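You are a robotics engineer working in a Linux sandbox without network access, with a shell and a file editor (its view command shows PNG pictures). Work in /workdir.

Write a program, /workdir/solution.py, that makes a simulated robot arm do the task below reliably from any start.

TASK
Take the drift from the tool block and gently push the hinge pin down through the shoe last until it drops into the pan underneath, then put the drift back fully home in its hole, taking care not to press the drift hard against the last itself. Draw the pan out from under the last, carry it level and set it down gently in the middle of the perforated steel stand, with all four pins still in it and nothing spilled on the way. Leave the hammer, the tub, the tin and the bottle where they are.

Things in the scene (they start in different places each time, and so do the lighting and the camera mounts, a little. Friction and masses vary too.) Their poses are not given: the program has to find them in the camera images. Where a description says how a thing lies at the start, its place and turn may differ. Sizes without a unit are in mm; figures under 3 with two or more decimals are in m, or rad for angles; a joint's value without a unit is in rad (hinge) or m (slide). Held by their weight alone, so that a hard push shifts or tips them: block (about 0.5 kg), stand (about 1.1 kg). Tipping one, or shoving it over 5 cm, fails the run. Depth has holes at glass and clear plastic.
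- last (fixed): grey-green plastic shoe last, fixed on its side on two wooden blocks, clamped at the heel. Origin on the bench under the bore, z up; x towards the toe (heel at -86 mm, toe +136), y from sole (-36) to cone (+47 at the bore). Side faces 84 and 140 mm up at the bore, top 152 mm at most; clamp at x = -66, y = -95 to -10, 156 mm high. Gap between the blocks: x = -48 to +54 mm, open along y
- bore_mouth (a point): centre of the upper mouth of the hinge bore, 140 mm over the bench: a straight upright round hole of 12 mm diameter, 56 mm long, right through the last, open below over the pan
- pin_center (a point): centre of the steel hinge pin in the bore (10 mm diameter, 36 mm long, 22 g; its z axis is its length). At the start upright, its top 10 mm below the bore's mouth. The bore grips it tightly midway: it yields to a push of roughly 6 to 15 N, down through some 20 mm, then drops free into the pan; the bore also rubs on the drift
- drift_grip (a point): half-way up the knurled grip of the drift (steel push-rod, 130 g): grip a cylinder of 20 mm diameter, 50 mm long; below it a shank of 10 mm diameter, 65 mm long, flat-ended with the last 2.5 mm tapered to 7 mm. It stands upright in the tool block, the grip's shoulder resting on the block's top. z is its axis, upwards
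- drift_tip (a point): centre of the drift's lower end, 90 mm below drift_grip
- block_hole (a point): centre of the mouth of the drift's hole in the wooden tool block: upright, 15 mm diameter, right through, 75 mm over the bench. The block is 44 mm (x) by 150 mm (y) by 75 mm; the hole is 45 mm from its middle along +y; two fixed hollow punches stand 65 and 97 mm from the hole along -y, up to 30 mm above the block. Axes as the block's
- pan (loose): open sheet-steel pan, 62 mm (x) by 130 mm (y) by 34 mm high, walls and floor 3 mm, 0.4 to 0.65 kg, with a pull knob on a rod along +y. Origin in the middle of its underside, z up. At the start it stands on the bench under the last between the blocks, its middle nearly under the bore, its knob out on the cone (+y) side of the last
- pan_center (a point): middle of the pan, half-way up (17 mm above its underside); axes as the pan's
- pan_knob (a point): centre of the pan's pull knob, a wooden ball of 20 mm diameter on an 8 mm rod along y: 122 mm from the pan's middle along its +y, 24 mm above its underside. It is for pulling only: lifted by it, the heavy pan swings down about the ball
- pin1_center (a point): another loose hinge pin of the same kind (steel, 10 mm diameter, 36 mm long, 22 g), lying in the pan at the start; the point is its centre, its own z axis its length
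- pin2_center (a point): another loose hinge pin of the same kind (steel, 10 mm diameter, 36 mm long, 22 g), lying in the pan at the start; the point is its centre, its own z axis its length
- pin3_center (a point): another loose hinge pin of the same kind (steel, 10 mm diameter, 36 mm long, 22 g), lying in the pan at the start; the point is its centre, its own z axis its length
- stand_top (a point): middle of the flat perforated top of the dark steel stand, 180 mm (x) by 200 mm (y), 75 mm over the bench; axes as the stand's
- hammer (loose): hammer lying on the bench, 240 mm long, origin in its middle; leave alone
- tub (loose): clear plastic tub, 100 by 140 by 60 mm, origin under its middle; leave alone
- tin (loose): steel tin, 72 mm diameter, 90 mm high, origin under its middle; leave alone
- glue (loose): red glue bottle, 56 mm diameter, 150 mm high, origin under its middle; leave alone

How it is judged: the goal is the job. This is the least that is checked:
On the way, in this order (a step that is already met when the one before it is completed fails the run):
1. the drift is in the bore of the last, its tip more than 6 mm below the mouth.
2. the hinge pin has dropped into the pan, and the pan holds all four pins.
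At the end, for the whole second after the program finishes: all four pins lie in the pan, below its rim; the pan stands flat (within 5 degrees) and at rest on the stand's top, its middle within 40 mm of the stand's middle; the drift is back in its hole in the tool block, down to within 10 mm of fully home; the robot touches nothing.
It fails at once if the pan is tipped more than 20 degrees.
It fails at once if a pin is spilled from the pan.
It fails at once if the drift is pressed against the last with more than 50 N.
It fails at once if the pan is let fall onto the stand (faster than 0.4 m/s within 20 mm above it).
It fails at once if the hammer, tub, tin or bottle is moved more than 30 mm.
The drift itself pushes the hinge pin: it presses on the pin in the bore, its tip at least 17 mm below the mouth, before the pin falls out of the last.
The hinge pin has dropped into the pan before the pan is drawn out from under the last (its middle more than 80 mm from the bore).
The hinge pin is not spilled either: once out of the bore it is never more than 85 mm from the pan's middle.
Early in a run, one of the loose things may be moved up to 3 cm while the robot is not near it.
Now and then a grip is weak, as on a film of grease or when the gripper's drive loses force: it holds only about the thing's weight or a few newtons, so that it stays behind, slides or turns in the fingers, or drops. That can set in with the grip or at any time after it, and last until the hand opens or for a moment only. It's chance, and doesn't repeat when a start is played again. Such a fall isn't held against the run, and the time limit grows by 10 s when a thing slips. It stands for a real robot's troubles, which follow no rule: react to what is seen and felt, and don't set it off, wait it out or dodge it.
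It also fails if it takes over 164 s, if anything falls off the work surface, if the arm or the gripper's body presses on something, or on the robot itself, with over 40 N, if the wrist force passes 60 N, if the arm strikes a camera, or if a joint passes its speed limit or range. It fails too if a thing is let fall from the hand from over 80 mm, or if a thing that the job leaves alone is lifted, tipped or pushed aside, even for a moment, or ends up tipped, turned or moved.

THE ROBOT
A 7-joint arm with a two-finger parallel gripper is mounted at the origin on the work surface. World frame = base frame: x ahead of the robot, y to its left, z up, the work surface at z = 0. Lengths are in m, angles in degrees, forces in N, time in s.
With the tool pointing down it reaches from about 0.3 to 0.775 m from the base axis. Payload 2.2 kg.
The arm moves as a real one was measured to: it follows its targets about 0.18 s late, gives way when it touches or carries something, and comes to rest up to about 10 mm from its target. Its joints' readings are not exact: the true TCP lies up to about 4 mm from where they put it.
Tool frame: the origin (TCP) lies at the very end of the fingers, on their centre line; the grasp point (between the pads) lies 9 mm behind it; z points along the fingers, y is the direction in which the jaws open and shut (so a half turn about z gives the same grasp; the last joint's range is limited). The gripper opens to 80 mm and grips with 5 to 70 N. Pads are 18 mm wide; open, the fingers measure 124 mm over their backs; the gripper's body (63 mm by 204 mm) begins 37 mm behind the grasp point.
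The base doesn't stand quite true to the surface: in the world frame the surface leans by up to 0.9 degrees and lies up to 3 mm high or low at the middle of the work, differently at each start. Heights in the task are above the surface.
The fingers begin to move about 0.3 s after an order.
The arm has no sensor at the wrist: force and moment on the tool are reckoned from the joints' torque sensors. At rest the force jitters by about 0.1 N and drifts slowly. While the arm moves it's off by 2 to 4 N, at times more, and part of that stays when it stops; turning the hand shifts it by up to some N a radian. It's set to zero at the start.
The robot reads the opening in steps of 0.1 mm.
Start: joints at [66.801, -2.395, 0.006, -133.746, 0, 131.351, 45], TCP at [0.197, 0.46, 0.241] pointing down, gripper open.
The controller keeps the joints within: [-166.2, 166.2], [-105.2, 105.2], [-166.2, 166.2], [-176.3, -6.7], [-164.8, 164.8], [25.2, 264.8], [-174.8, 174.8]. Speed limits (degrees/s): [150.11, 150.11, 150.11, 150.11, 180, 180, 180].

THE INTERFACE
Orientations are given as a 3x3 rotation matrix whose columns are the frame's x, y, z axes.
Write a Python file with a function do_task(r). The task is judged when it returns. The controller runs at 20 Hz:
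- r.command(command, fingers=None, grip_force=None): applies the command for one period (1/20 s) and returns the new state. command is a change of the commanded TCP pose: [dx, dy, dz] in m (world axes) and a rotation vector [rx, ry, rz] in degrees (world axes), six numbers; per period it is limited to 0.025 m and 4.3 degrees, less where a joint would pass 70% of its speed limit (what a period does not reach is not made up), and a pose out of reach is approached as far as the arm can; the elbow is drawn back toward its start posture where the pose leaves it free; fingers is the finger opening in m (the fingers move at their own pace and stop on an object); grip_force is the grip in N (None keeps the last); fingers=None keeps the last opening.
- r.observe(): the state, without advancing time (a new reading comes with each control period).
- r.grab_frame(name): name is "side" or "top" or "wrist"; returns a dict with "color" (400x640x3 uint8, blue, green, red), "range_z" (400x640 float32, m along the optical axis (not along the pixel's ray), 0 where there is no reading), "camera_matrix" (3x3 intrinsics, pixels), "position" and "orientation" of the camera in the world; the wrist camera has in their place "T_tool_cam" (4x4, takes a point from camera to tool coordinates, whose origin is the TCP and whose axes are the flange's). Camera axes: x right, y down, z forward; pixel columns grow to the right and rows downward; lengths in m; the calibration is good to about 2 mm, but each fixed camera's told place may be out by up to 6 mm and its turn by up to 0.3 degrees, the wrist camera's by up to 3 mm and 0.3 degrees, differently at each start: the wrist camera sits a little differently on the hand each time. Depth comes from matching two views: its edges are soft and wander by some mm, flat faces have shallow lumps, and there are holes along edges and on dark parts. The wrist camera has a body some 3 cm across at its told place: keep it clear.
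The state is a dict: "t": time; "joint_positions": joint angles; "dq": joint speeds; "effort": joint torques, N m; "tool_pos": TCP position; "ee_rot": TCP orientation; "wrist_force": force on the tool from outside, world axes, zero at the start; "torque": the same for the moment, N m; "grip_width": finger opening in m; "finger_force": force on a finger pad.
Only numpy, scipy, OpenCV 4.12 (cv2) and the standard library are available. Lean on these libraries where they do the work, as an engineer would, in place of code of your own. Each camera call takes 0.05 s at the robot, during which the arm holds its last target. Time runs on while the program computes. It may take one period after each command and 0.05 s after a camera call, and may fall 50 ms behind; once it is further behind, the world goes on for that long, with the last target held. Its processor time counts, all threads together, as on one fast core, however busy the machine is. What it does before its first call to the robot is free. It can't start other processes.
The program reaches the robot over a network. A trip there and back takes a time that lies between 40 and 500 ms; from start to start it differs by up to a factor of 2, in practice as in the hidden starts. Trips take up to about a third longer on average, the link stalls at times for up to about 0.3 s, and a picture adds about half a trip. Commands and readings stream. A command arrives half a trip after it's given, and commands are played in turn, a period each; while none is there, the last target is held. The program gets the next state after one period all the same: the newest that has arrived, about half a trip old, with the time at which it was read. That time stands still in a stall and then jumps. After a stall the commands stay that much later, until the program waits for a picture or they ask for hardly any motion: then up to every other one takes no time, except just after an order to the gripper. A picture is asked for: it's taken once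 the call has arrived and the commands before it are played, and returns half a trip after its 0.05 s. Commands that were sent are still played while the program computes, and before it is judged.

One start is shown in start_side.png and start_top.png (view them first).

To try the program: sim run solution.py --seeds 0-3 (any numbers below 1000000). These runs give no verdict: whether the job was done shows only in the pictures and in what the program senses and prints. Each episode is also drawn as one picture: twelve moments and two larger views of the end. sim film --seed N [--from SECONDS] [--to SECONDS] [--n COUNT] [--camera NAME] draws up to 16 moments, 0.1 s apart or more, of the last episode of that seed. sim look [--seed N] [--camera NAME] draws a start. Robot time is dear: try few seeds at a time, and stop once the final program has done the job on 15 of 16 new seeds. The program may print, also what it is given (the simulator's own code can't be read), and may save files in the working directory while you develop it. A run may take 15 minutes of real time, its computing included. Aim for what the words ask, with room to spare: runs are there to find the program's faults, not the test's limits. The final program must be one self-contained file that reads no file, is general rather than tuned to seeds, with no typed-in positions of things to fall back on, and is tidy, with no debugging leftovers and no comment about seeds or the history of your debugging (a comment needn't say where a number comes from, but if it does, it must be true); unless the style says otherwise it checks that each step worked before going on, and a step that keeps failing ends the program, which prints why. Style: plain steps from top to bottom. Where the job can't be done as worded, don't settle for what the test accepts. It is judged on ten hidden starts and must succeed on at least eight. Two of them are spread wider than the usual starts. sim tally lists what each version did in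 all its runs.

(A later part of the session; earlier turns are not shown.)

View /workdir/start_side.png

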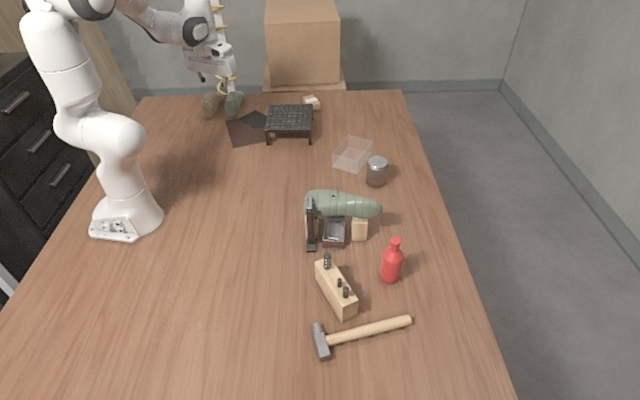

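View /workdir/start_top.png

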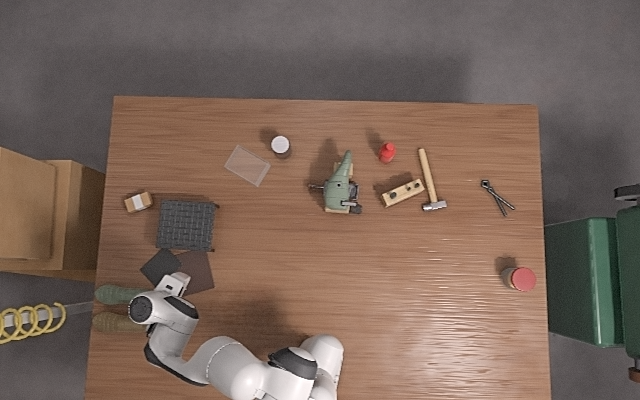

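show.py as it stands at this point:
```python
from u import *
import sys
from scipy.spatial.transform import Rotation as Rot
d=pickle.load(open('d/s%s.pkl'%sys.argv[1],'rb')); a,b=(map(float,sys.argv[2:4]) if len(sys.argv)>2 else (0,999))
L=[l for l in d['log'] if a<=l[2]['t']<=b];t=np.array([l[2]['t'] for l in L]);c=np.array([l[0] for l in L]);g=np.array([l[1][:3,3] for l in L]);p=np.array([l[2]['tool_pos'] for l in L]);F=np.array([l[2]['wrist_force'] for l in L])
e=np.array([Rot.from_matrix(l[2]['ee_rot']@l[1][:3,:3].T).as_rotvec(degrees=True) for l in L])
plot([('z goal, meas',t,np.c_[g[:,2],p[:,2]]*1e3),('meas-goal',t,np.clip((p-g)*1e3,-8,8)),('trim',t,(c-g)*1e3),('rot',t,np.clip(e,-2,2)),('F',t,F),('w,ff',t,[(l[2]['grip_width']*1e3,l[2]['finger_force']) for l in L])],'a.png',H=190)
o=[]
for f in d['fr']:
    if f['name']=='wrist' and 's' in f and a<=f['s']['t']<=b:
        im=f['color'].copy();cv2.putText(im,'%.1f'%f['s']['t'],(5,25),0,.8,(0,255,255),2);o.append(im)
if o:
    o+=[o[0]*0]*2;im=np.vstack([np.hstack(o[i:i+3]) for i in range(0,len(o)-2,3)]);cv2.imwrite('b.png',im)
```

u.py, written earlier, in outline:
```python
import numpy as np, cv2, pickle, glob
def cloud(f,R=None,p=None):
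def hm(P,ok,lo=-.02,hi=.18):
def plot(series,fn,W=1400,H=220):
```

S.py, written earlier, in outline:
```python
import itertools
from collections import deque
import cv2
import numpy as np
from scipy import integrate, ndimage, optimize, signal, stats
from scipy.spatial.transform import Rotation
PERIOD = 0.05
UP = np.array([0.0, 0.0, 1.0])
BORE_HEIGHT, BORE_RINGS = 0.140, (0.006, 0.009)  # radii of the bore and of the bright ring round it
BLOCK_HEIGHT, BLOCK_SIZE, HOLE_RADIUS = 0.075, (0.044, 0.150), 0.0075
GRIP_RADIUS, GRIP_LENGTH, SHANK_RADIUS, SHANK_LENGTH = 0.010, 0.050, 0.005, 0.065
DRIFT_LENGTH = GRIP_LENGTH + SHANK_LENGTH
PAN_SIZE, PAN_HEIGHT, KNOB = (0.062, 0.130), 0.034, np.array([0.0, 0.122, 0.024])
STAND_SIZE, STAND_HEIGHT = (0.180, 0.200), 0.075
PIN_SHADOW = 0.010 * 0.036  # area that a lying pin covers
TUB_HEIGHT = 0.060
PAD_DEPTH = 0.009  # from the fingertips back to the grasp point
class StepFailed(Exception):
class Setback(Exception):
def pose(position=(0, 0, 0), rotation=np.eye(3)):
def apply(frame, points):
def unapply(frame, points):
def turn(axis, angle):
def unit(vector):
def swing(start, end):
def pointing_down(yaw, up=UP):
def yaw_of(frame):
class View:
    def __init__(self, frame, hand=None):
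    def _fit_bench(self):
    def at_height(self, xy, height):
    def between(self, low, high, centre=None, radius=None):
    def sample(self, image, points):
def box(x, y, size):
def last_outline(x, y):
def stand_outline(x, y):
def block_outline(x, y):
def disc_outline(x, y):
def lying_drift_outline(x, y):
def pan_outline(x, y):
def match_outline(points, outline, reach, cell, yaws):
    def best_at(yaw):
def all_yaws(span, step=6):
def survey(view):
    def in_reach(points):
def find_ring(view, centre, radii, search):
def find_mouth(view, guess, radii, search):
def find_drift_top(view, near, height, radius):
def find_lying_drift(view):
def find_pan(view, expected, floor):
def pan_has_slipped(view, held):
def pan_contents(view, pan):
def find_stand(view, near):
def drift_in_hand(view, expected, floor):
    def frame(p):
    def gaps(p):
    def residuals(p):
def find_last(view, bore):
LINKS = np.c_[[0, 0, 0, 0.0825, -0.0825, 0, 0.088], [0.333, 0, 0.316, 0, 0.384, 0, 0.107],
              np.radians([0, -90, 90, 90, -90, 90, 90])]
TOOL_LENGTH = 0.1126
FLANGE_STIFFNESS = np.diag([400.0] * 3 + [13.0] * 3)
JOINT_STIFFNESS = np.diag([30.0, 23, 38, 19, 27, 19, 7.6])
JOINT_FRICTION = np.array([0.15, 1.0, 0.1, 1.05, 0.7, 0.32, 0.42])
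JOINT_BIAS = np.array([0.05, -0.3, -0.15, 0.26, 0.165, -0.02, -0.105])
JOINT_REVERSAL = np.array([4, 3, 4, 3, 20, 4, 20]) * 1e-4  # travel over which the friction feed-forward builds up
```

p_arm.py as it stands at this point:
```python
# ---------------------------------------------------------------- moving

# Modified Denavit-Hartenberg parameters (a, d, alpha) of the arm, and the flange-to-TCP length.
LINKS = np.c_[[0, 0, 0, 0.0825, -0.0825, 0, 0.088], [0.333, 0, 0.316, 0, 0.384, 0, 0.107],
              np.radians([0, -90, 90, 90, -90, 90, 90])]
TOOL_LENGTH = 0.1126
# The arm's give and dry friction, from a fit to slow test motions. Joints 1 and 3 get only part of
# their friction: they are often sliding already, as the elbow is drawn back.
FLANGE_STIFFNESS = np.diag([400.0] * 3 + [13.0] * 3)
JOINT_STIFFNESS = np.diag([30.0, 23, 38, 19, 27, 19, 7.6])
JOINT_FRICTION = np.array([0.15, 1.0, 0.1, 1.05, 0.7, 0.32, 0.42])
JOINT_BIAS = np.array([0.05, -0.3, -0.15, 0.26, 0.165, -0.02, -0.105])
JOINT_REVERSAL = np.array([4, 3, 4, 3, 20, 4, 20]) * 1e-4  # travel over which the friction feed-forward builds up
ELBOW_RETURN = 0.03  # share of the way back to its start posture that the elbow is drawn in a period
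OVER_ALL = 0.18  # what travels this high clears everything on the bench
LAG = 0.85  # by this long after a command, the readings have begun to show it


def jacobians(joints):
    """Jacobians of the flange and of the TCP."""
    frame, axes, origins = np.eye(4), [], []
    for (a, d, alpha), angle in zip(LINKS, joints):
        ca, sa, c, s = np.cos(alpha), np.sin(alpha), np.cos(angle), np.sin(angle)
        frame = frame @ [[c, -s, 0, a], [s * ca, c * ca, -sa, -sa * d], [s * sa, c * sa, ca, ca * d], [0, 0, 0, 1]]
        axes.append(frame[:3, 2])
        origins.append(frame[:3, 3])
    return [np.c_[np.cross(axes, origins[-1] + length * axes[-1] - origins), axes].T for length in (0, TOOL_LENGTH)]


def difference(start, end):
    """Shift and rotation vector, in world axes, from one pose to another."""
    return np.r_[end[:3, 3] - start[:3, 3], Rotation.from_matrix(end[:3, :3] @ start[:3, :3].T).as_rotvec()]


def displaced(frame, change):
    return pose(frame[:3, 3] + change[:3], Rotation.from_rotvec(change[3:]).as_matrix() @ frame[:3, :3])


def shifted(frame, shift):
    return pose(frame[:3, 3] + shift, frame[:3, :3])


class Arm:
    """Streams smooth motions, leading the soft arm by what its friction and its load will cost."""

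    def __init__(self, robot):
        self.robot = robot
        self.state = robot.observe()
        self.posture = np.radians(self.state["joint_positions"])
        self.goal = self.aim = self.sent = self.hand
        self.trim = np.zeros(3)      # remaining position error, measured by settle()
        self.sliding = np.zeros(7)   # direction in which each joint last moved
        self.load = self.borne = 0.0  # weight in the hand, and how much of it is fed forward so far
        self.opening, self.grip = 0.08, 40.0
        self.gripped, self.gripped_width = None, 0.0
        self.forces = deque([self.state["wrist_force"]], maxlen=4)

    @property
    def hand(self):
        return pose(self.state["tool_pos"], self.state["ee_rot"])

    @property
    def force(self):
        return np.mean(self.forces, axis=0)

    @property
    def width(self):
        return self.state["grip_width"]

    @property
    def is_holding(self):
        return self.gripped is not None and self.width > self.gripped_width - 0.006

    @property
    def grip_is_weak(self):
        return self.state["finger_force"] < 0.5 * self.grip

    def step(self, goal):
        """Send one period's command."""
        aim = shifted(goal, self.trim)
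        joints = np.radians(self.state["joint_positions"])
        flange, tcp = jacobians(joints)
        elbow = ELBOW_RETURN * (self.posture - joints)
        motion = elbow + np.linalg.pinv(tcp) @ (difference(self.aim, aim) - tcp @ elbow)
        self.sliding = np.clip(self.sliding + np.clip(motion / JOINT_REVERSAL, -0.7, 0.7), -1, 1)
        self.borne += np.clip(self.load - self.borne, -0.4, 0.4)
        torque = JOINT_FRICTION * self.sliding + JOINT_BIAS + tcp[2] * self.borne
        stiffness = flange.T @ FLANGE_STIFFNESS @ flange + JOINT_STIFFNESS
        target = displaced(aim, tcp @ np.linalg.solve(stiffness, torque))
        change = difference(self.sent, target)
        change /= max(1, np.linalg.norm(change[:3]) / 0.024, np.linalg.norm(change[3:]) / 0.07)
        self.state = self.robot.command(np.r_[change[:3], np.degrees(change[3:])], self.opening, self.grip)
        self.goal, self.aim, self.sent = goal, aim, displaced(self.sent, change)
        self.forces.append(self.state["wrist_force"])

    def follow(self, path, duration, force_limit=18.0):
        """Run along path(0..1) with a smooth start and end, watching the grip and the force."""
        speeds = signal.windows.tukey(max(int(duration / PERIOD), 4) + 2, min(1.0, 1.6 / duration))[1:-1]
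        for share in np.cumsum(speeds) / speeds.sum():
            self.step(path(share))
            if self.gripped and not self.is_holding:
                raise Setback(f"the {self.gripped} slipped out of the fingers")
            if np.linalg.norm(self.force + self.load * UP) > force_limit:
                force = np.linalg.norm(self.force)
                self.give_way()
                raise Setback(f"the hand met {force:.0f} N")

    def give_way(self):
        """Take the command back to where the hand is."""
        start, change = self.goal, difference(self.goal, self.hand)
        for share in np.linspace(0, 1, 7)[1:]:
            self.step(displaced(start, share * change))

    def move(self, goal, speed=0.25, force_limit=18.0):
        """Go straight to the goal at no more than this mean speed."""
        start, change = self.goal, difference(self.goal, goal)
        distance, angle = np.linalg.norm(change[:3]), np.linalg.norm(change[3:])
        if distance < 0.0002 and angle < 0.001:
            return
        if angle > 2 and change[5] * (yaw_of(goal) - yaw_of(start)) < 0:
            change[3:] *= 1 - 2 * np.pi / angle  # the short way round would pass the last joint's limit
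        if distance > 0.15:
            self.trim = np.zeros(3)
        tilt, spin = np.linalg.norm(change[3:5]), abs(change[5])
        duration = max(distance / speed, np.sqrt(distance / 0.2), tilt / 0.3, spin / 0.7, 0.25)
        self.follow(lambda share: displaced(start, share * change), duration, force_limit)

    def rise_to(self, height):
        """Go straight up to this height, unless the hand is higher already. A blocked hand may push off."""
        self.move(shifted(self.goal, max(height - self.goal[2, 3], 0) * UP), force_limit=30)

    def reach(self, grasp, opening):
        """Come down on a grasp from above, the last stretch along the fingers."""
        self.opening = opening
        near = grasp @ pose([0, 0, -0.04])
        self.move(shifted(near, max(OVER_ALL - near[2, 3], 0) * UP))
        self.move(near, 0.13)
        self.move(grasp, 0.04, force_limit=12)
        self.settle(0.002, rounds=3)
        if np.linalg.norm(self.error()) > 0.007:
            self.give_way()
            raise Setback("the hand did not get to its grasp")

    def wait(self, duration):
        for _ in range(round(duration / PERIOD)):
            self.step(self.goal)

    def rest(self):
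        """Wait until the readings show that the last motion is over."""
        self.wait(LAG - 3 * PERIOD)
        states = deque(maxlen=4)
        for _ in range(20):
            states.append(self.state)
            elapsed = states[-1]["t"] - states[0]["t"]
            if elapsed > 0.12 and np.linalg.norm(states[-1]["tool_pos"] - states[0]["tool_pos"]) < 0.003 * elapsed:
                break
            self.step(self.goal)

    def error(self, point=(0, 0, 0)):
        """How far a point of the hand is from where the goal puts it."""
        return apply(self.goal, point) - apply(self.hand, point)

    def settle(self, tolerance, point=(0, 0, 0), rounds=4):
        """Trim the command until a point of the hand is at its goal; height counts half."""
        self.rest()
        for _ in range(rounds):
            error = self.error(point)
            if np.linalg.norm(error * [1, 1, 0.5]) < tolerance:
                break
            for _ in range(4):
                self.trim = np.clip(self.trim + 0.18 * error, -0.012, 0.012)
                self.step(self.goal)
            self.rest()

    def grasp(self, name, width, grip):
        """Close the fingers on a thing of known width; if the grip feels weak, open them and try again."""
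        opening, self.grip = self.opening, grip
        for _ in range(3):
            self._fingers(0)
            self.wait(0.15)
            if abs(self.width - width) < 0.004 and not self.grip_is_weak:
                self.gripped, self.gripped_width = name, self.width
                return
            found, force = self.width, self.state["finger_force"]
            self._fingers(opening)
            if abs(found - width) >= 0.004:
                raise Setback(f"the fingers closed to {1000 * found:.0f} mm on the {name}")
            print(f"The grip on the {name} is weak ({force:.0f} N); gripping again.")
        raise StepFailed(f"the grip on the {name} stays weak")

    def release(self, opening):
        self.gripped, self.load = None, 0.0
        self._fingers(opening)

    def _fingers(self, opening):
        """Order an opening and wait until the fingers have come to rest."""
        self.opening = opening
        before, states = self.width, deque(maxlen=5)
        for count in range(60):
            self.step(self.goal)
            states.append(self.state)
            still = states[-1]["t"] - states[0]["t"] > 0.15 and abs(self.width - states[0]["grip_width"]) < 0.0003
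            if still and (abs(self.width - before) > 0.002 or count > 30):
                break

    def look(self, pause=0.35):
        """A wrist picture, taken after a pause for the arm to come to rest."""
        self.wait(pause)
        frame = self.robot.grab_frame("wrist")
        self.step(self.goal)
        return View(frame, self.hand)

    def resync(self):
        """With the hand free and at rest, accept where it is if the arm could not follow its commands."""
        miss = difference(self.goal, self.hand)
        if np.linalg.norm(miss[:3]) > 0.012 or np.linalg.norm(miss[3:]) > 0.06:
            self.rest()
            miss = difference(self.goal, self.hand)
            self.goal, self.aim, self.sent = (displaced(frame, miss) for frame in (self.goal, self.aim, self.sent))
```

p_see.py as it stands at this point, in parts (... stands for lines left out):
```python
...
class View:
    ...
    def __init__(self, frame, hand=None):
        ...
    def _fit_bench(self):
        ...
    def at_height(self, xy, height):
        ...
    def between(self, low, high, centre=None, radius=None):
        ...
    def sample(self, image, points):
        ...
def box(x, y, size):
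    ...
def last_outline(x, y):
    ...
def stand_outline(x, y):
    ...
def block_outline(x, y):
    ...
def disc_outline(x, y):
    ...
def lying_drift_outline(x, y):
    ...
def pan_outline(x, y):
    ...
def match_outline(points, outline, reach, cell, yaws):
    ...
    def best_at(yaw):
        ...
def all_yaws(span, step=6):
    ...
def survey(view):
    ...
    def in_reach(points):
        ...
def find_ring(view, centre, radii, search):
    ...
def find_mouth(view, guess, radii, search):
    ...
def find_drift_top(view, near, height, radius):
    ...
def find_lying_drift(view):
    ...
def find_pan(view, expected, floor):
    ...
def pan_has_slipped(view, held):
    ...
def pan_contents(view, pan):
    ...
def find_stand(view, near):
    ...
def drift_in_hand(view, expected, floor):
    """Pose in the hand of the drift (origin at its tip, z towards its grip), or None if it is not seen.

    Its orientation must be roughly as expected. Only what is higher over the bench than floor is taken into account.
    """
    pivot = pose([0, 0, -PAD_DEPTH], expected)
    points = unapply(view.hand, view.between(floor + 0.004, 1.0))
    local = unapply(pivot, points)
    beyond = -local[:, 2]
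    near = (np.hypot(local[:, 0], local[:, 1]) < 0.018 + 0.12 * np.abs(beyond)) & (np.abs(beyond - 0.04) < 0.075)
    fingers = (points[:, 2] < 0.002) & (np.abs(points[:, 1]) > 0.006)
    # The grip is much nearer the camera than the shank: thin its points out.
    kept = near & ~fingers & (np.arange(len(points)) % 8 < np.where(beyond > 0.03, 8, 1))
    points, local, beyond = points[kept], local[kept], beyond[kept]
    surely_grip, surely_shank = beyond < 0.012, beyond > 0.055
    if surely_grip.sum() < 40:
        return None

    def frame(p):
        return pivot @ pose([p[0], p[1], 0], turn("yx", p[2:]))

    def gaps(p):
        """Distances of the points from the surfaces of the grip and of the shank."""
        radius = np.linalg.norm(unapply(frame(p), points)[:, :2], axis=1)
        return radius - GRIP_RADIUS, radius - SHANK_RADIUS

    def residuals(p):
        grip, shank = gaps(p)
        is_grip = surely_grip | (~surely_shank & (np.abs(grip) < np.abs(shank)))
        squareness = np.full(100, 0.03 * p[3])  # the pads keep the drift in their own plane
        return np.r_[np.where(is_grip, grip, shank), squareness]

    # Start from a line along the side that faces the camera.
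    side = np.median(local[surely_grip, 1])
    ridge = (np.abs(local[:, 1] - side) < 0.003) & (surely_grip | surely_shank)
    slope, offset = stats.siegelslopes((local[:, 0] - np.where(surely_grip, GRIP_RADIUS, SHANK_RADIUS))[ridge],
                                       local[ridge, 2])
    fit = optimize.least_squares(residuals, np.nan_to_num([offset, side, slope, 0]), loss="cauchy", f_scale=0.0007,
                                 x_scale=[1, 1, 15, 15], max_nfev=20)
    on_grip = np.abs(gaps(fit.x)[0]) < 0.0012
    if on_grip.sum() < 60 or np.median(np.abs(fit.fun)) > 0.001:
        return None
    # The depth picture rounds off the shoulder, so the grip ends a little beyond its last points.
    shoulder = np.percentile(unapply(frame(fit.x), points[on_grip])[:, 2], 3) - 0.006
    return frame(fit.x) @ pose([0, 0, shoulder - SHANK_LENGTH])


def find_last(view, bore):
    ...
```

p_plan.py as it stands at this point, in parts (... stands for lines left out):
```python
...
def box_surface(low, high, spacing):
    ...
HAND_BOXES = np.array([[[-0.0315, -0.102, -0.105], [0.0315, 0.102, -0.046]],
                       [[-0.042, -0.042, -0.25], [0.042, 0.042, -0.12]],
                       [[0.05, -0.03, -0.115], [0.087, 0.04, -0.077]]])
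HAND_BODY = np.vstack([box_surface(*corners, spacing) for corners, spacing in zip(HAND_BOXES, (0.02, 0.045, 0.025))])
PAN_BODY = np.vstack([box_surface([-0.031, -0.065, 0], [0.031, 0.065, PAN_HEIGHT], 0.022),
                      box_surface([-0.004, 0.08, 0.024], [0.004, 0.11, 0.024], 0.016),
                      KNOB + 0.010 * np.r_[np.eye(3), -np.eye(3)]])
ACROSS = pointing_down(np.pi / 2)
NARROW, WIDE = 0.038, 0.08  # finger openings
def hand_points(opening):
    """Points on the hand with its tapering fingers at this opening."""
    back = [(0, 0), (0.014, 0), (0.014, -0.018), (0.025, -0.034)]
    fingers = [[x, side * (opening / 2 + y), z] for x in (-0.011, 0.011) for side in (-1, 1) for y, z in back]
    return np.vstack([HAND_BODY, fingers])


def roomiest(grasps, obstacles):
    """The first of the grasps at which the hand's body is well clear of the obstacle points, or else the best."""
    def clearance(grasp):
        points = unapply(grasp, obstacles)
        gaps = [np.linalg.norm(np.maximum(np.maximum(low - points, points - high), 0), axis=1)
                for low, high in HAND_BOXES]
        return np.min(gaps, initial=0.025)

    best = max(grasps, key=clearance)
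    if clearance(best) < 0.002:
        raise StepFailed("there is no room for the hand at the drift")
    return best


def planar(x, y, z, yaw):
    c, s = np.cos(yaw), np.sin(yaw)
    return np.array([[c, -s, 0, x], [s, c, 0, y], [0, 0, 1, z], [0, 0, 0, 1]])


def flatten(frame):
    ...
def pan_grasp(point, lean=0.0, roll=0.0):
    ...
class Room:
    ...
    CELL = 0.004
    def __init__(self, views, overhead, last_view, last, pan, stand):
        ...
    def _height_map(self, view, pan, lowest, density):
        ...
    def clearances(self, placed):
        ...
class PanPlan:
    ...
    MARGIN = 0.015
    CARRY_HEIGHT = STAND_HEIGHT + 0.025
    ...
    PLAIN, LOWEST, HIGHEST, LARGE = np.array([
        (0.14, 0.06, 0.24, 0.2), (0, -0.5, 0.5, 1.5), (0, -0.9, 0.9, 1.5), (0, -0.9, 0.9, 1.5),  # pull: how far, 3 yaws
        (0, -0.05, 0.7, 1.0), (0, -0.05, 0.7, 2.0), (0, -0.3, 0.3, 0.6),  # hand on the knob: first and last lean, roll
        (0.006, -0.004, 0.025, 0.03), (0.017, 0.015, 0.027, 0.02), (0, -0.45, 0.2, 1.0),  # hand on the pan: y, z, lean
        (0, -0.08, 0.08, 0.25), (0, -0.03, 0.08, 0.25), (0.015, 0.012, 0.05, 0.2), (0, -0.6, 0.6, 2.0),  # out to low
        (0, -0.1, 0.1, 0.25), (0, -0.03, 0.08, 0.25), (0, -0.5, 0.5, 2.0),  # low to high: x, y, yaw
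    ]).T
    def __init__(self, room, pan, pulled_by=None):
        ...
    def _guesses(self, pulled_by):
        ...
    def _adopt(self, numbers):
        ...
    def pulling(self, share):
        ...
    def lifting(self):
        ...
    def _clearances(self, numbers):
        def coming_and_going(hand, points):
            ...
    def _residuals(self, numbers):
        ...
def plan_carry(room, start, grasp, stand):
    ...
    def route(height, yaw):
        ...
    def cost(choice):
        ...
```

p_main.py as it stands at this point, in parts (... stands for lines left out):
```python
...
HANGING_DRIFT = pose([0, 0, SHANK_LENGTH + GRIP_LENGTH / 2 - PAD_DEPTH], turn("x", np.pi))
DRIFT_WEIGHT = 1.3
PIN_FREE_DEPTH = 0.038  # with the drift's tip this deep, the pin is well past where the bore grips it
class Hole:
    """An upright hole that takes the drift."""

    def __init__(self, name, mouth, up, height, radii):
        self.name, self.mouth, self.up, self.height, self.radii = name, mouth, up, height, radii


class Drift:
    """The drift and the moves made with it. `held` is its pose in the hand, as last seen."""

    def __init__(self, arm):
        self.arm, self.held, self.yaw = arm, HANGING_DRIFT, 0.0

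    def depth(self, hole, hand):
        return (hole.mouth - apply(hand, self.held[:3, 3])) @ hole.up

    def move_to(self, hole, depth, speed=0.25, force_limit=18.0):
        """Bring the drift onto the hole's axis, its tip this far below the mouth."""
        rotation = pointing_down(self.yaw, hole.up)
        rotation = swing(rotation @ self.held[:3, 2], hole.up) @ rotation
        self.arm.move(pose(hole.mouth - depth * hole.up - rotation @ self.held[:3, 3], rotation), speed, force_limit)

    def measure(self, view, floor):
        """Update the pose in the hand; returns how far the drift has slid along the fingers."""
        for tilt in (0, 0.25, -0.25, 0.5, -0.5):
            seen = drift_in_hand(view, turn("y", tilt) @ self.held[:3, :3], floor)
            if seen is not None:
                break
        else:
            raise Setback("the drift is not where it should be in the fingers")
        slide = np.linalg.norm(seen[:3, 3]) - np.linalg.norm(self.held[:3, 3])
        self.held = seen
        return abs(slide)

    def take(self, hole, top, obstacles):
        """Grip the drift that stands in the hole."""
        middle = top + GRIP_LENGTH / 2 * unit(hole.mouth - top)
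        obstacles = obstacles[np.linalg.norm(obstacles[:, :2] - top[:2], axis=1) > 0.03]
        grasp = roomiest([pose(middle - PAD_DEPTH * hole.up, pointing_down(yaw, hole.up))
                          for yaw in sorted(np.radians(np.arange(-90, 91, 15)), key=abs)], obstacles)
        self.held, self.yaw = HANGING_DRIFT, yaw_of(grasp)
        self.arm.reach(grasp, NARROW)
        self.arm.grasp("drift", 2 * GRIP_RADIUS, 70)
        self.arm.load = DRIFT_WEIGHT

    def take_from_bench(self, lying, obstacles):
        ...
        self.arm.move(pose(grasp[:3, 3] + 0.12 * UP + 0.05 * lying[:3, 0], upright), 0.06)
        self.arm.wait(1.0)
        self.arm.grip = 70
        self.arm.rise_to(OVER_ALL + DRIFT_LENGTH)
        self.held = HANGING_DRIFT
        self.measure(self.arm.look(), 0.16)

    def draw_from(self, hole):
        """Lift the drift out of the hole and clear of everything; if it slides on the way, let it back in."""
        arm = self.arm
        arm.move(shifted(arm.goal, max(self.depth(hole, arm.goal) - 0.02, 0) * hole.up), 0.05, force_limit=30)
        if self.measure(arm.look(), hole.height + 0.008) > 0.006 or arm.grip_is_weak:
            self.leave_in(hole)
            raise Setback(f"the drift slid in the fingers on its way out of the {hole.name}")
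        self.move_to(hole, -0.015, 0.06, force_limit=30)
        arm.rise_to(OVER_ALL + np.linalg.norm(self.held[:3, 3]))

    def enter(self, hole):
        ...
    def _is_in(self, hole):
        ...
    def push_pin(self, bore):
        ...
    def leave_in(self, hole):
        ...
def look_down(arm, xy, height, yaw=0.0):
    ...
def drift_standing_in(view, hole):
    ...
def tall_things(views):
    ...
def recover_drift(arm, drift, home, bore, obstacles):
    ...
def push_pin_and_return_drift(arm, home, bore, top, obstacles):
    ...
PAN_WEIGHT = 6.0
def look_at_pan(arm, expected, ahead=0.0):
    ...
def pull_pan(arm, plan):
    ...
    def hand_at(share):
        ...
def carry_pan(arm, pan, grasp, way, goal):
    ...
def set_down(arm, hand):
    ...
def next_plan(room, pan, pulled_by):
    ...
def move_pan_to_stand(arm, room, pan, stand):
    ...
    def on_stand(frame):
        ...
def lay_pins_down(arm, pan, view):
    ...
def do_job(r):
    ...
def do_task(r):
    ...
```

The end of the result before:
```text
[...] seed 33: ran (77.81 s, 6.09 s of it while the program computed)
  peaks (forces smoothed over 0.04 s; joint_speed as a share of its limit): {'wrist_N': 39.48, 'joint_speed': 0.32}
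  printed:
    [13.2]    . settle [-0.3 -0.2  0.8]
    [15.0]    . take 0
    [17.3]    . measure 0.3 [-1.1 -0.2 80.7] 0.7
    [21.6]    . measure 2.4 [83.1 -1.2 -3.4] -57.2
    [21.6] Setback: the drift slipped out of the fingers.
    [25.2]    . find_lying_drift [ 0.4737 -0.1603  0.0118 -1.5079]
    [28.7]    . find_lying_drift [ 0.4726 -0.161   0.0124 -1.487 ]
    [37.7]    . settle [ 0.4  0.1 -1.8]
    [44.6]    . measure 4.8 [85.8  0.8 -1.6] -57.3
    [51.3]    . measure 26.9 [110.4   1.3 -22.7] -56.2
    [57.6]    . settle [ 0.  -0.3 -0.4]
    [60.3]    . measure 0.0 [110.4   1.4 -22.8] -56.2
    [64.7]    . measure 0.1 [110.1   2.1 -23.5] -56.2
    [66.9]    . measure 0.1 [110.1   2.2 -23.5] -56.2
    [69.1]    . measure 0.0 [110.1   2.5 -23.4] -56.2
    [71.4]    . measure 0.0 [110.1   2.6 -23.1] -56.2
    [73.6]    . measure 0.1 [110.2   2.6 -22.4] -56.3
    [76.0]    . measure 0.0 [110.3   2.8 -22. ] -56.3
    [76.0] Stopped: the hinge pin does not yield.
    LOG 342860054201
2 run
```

```bash
cd /workdir; cp d/s12.pkl d/c12.pkl; cp d/s33.pkl d/c33.pkl; python3 show.py 12 17 40; cp b.png c.png; python3 show.py 28 17 50; cp a.png e.png; python3 show.py 33 20 62
```

View /workdir/b.png

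View /workdir/c.png

View /workdir/e.png

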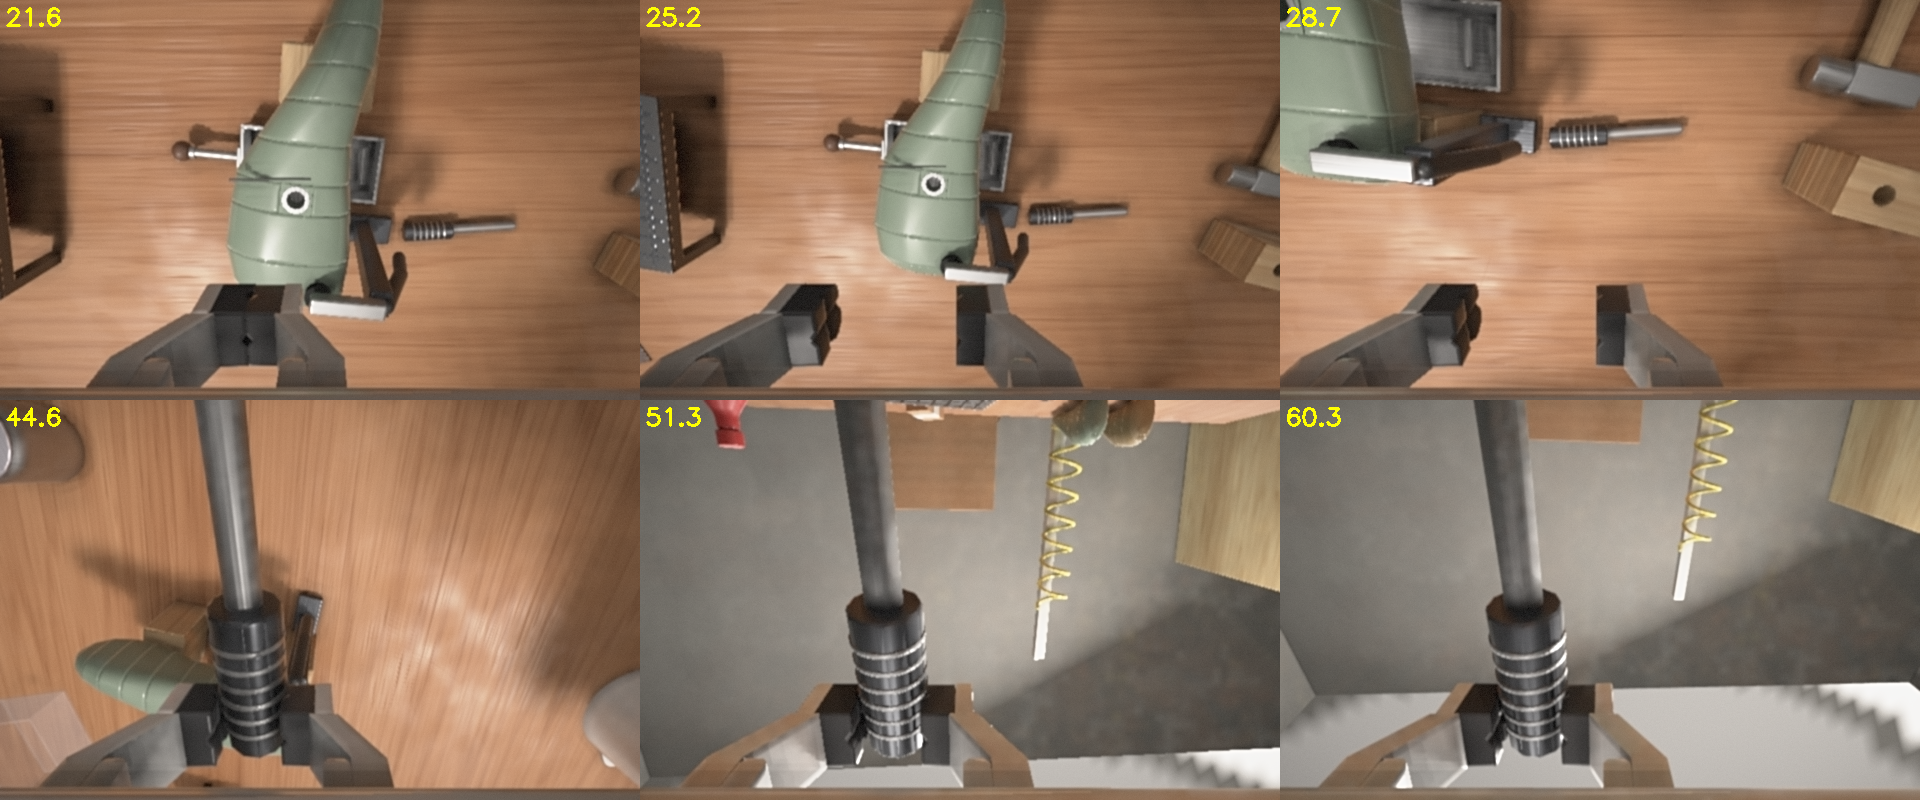

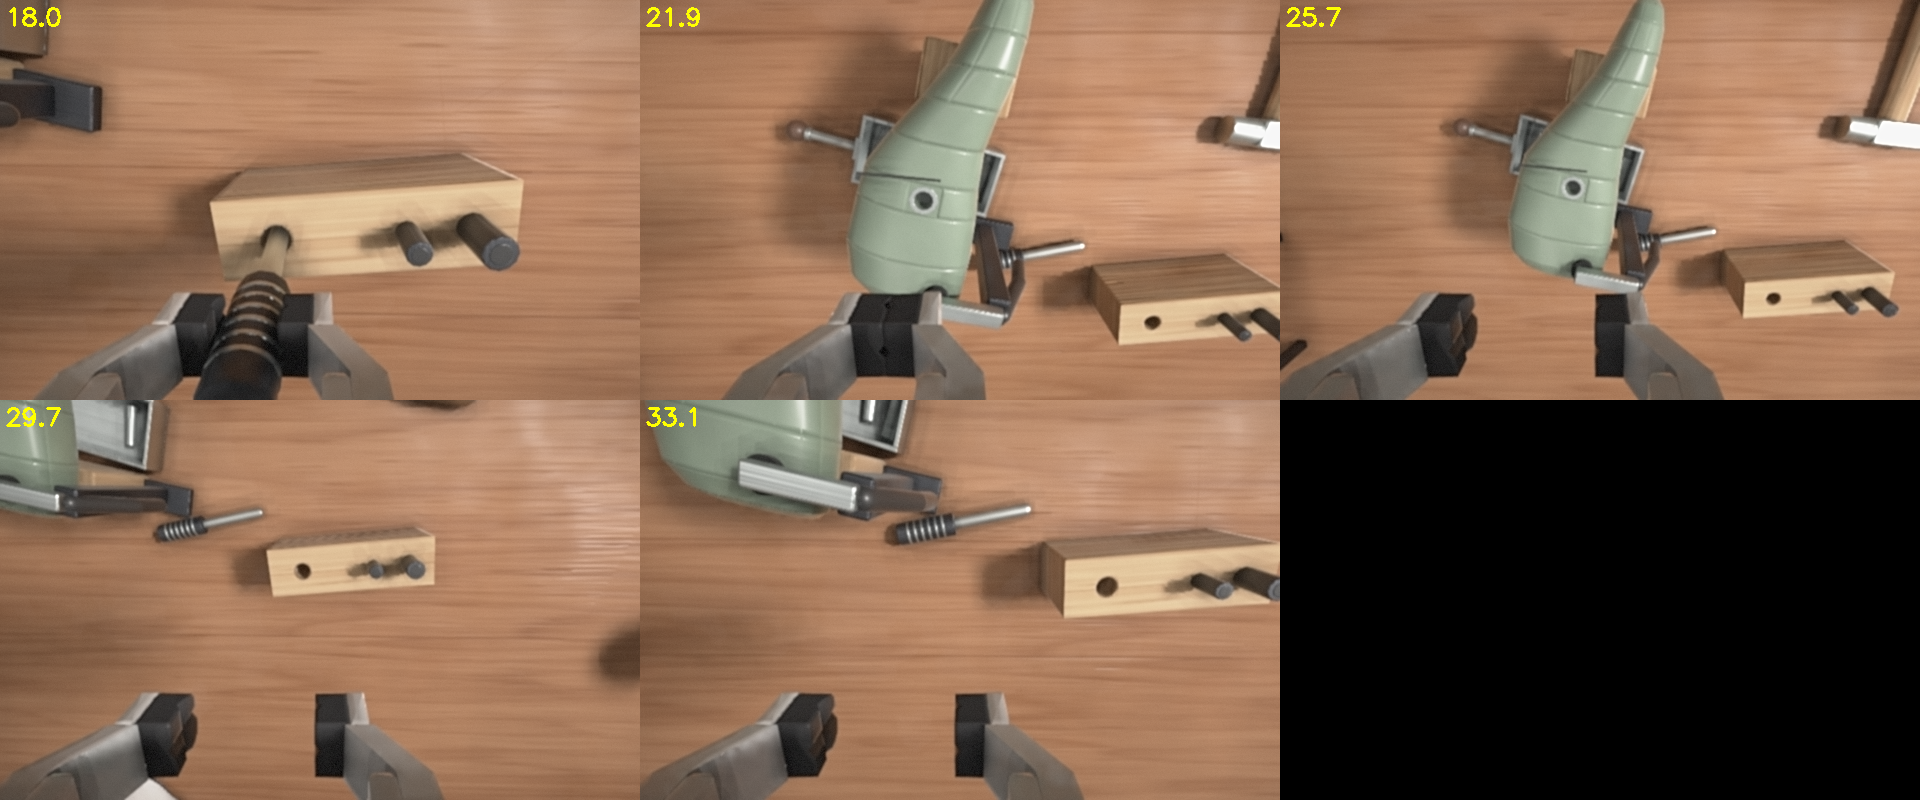

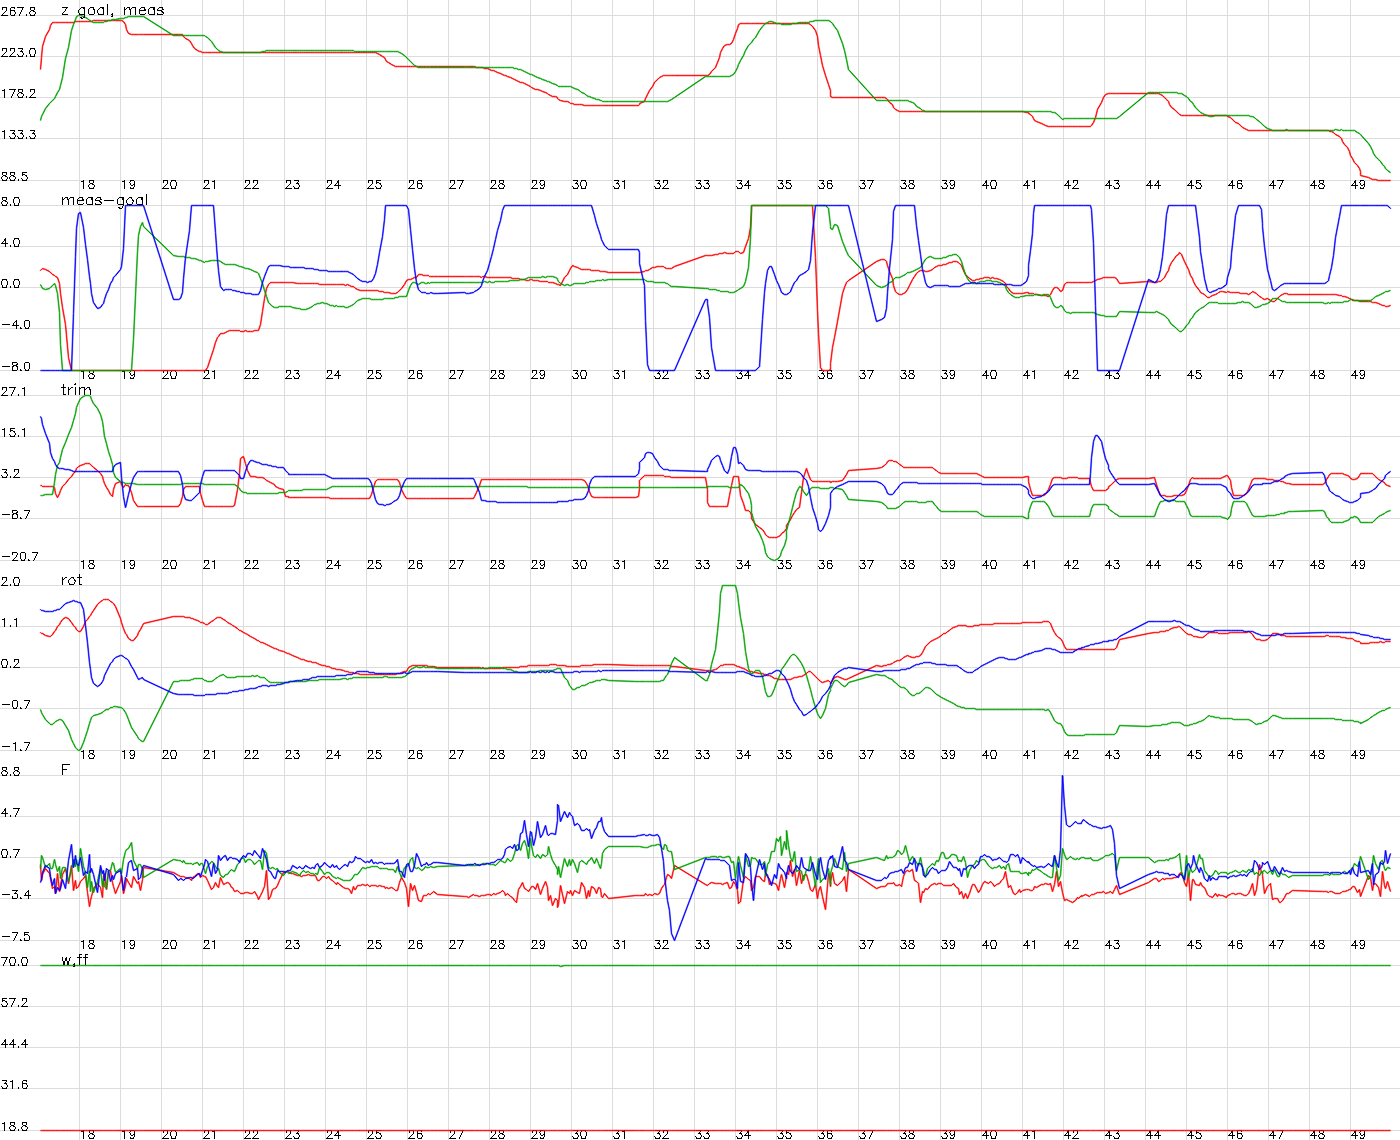

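```bash
cd /workdir; cp d/s28.pkl d/c28.pkl; cat > t9.py <<'E'
from u import *
import S,sys
for n in ['c28','c12','s27']:
    d=pickle.load(open('d/%s.pkl'%n,'rb'));L=[l[2] for l in d['log']];o=[]
    for f in d['fr']:
        if f['name']!='wrist':continue
        i=[k for k,s in enumerate(L) if s is f['s']][0];j=min(i+3,len(L)-1)
        o.append('%.1f(%.2f) dq%.1f d%.1f'%(L[i]['t'],L[i]['t']-L[i-1]['t'],abs(L[i]['dq']).max(),1e3*np.linalg.norm(L[j]['tool_pos']-L[i]['tool_pos'])))
    print(n,o)
d=pickle.load(open('d/c28.pkl','rb'));o=[]
for f in d['fr'][1:]:
    if f['name']!='wrist':continue
    v=S.View(f,S.pose(f['s']['tool_pos'],f['s']['ee_rot']));t=f['s']['t']
    if 7<t<10: top=S.find_drift_top(v,v.hand[:3,3],.125,.1);m=top-.05*v.up;print(m)
    if 15<t<18 or 35<t<49:
        r=S.find_ring(v,m,[.0075],.012);print(t,r,S.find_mouth(v,m,[.0075],.012),S.find_mouth(v,m,[.0075],.045));im=f['color'].copy()
        for p,c in((r[0],(0,255,0)),(m,(0,0,255))):
            q=v.matrix@S.unapply(v.camera,p);im[round(q[1]/q[2]),round(q[0]/q[2])]=c
        o.append(cv2.resize(im[160:300,210:350],None,fx=3,fy=3,interpolation=0))
cv2.imwrite('a.png',np.hstack(o))
E
python3 t9.py
```

View /workdir/a.png

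```text
c28 ['5.2(0.65) dq3.1 d0.2', '8.7(0.68) dq1.4 d0.3', '16.1(0.76) dq0.1 d0.0', '20.3(0.73) dq0.9 d0.2', '27.4(0.67) dq0.1 d0.1', '31.6(0.65) dq0.1 d0.0', '33.3(0.75) dq0.1 d0.0', '37.4(0.69) dq0.9 d0.4', '44.1(0.70) dq0.4 d0.3', '48.3(0.73) dq0.1 d0.0', '53.4(0.67) dq0.0 d0.0', '58.2(0.72) dq1.4 d0.5', '60.5(0.70) dq0.5 d0.3', '76.5(0.67) dq0.1 d0.0', '87.6(0.71) dq0.1 d0.1', '90.3(0.68) dq0.1 d0.1', '99.4(0.75) dq0.1 d0.0']
c12 ['5.6(1.01) dq0.8 d0.2', '8.7(1.07) dq0.6 d0.0', '18.0(1.00) dq0.1 d0.1', '21.9(1.07) dq0.3 d0.1', '25.7(1.01) dq0.2 d0.1', '29.7(1.00) dq0.6 d0.2', '33.1(0.93) dq0.1 d0.0']
s27 ['5.7(0.99) dq0.9 d0.3', '8.6(1.01) dq0.3 d0.3', '16.9(1.04) dq0.1 d0.0', '20.7(0.96) dq0.0 d0.0', '27.0(0.95) dq0.1 d0.0', '31.3(0.88) dq0.1 d0.0', '33.4(1.15) dq0.1 d0.0', '37.2(0.98) dq0.2 d0.0', '45.0(0.85) dq0.1 d0.0', '50.7(0.97) dq0.6 d1.4', '55.7(0.93) dq0.8 d0.4', '58.9(1.02) dq0.1 d0.0', '75.0(1.02) dq0.1 d0.0', '87.2(1.00) dq0.1 d0.0', '90.0(0.97) dq0.1 d0.0', '100.3(1.16) dq0.1 d0.0', '107.5(1.03) dq0.1 d0.0']
[ 0.4302 -0.3958  0.0748]
16.1167 (array([ 0.4305, -0.3934,  0.0748]), np.float32(0.63535607)) [ 0.4305 -0.3934  0.0747] [ 0.4305 -0.3934  0.0747]
37.4417 (array([ 0.4326, -0.3961,  0.0749]), np.float32(0.7355754)) [ 0.434  -0.3965  0.0783] [ 0.434  -0.3965  0.0783]
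44.0583 (array([ 0.4305, -0.3943,  0.0748]), np.float32(0.64877677)) [ 0.4305 -0.3943  0.0748] [ 0.4305 -0.3943  0.0748]
48.3167 (array([ 0.4314, -0.3943,  0.0748]), np.float32(0.6055039)) [ 0.4315 -0.3944  0.0758] [ 0.4315 -0.3944  0.0758]
```

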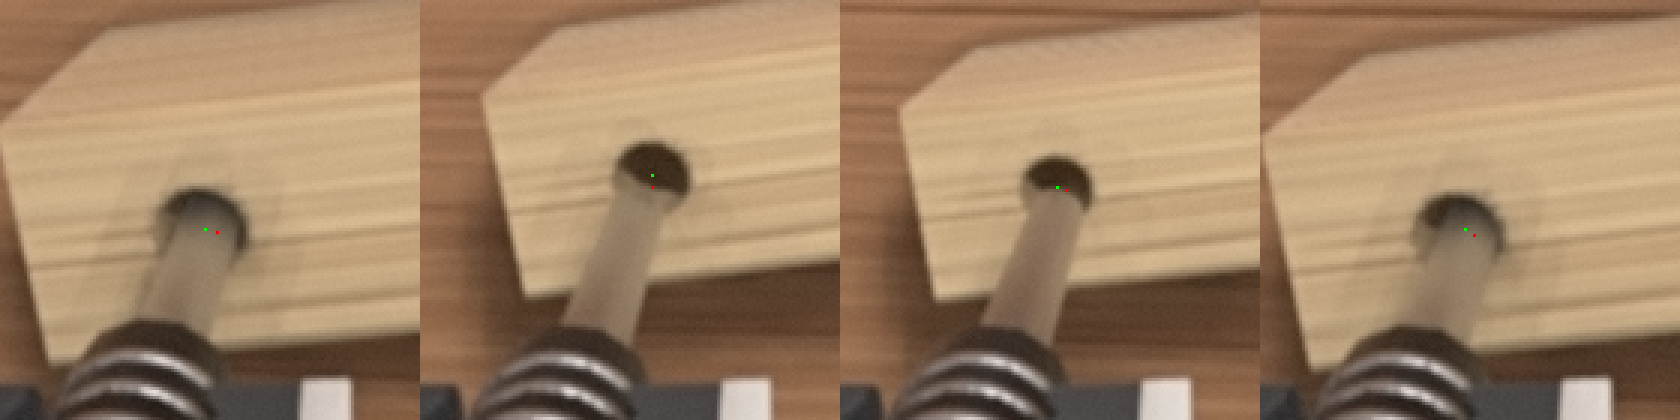

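```bash
cd /workdir; python3 - <<'E'
def sub(s,a,b):
    assert a in s,a
    return s.replace(a,b)
a=open('p_arm.py').read()
a=sub(a,'''        joints = np.radians(self.state["joint_positions"])
        flange, tcp = jacobians(joints)
        elbow = ELBOW_RETURN * (self.posture - joints)
        motion = elbow + np.linalg.pinv(tcp) @ (difference(self.aim, aim) - tcp @ elbow)
''','''        flange, tcp = jacobians(np.radians(self.state["joint_positions"]))
        motion = np.linalg.pinv(tcp) @ difference(self.aim, aim)
''')
a='\n'.join(l for l in a.split('\n') if not l.startswith('ELBOW_RETURN') and 'self.posture' not in l)
a=sub(a,"def look(self, pause=0.35)","def look(self, pause=0.7)")
a=sub(a,'''    def follow(self, path''','''    def check_grip(self):
        if self.gripped and not self.is_holding:
            raise Setback(f"the {self.gripped} slipped out of the fingers")

    def follow(self, path''')
a=sub(a,'''            if self.gripped and not self.is_holding:
                raise Setback(f"the {self.gripped} slipped out of the fingers")
            if np''','''            self.check_grip()
            if np''')
a=sub(a,"        self.step(self.goal)\n        return View","        self.step(self.goal)\n        self.check_grip()\n        return View")
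open('p_arm.py','w').write(a)

s=open('p_see.py').read()
s=sub(s,"    if on_grip.sum() < 60 or np.median(np.abs(fit.fun)) > 0.001:","    if on_grip.sum() < 60 or np.median(np.abs(fit.fun)) > 0.001 or abs(fit.x[2]) > 0.3:")
s=sub(s,"    # Start from a line","    # Start from a line")
s=sub(s,"    slope, offset = stats","    if ridge.sum() < 10:\n        return None\n    slope, offset = stats")
s=sub(s,"np.nan_to_num([offset, side, slope, 0])","[offset, side, slope, 0]")
open('p_see.py','w').write(s)

p=open('p_plan.py').read()
i=p.index("def roomiest");j=p.index("def planar")
p=p[:i]+'''def hand_room(hand, obstacles):
    """Distance, up to 25 mm, from the hand's body to the nearest obstacle point."""
    points = unapply(hand, obstacles)
    points = points[np.abs(points[:, :2]).max(axis=1, initial=0) < 0.13]
    return np.min([np.linalg.norm(np.maximum(np.maximum(low - points, points - high), 0), axis=1)
                   for low, high in HAND_BOXES], initial=0.025)


def roomiest(hands, obstacles):
    """The first of the hand poses that is well clear of the obstacles, or else the best; None if all touch."""
    best = max(hands, key=lambda hand: hand_room(hand, obstacles), default=None)
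    return best if best is not None and hand_room(best, obstacles) > 0.004 else None


'''+p[j:]
open('p_plan.py','w').write(p)

m=open('p_main.py').read()
i=m.index("class Drift:");j=m.index("    def measure(")
m=m[:i]+'''class Drift:
    """The drift and the moves made with it. `held` is its pose in the hand, as last seen."""

    YAWS = sorted(np.radians(np.arange(-90, 91, 15)), key=abs)

    def __init__(self, arm, obstacles):
        self.arm, self.obstacles = arm, obstacles
        self.held, self.yaw = HANGING_DRIFT, 0.0

    def depth(self, hole, hand):
        return (hole.mouth - apply(hand, self.held[:3, 3])) @ hole.up

    def hand_for(self, hole, depth, yaw):
        """Hand pose that holds the drift on the hole's axis, its tip this far below the mouth."""
        rotation = pointing_down(yaw, hole.up)
        rotation = swing(rotation @ self.held[:3, 2], hole.up) @ rotation
        return pose(hole.mouth - depth * hole.up - rotation @ self.held[:3, 3], rotation)

    def move_to(self, hole, depth, speed=0.25, force_limit=18.0):
        self.arm.move(self.hand_for(hole, depth, self.yaw), speed, force_limit)

    def choose_yaw(self, hole):
        """Keep the hand's turn about the drift if there is room for that at the hole; else find one that has."""
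        yaws = [self.yaw, *self.YAWS]
        hands = [self.hand_for(hole, SHANK_LENGTH, yaw) for yaw in yaws]
        best = roomiest(hands, self.obstacles)
        if best is None:
            raise StepFailed(f"there is no room for the hand at the {hole.name}")
        self.yaw = next(yaw for yaw, hand in zip(yaws, hands) if hand is best)

'''+m[j:]
i=m.index("    def take(self");j=m.index("    def draw_from")
m=m[:i]+'''    def take(self, hole, top):
        """Grip the drift that stands in the hole."""
        self.held, self.yaw = HANGING_DRIFT, 0.0
        self.choose_yaw(hole)
        middle = top + GRIP_LENGTH / 2 * unit(hole.mouth - top)
        self._grip(pose(middle - PAD_DEPTH * hole.up, pointing_down(self.yaw, hole.up)))

    def _grip(self, grasp):
        self.arm.reach(grasp, NARROW)
        self.arm.grasp("drift", 2 * GRIP_RADIUS, 70)
        self.arm.load = DRIFT_WEIGHT

    def take_from_bench(self, lying, view):
        """Grip the lying drift with the hand leaning back 45 degrees, so that it can be held upright."""
        def grasps(lying, leans, sides):
            hands = [lying @ pose([0.004, 0, 0.004], turn("y", -lean) @ pointing_down(side)) @ pose([0, 0, PAD_DEPTH])
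                     for lean in leans for side in sides]
            return [hand for hand in hands if abs(yaw_of(hand)) < np.radians(105)]

        arm = self.arm
        obstacles = np.vstack([view.between(0.028, 0.17)[::5], self.obstacles])
        grasp = roomiest(grasps(lying, [np.pi / 4], [0]), obstacles)
        if grasp is None:
            # It lies awkwardly: first move it, level, to bare bench between the last and the robot.
            first = roomiest(grasps(lying, [0, -0.35, 0.35, -0.7, 0.7], [0, np.pi]), obstacles)
            if first is None:
                raise StepFailed("there is no room for the hand at the dropped drift")
            self._grip(first)
            held = np.linalg.inv(first) @ lying
            arm.rise_to(OVER_ALL + 0.03)
            lying = self._bare_place(view, held)
            hand = lying @ np.linalg.inv(held)
            arm.move(shifted(hand, (OVER_ALL + 0.03) * UP))
            arm.move(shifted(hand, 0.02 * UP), 0.15)
            arm.move(hand, 0.03)
            arm.rest()
            arm.release(NARROW)
            grasp, = grasps(lying, [np.pi / 4], [0])
            arm.move(shifted(grasp, 0.035 * UP))
            arm.move(grasp, 0.04)
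            arm.settle(0.003, rounds=1)
            arm.grasp("drift", 2 * GRIP_RADIUS, 70)
            arm.load = DRIFT_WEIGHT
        else:
            self._grip(grasp)
        self.yaw = np.clip(yaw_of(grasp), -np.pi / 2, np.pi / 2)
        self.held = np.linalg.inv(grasp) @ lying @ pose([SHANK_LENGTH + GRIP_LENGTH / 2, 0, 0], turn("y", -np.pi / 2)
                                                        @ turn("z", 0))
        arm.rise_to(OVER_ALL + DRIFT_LENGTH)

'''+m[j:]
open('p_main.py','w').write(m)
E
python3 -c "
from u import *
import S
H=S.HANGING_DRIFT;print(H)
g=S.pose([0.004,0,.004],S.turn('y',-np.pi/4)@S.pointing_down(0))@S.pose([0,0,.009]);print(g)
print(np.linalg.inv(g)@S.pose([.09,0,0],S.turn('y',-np.pi/2)))"
```

```text
[[ 1.     0.     0.     0.   ]
 [ 0.    -1.    -0.     0.   ]
 [ 0.     0.    -1.     0.081]
 [ 0.     0.     0.     1.   ]]
[[ 0.7071 -0.      0.7071  0.0104]
 [ 0.     -1.     -0.     -0.    ]
 [ 0.7071  0.     -0.7071 -0.0024]
 [ 0.      0.      0.      1.    ]]
[[ 0.7071  0.     -0.7071  0.058 ]
 [ 0.     -1.      0.     -0.    ]
 [-0.7071 -0.     -0.7071  0.0546]
 [ 0.      0.      0.      1.    ]]
```

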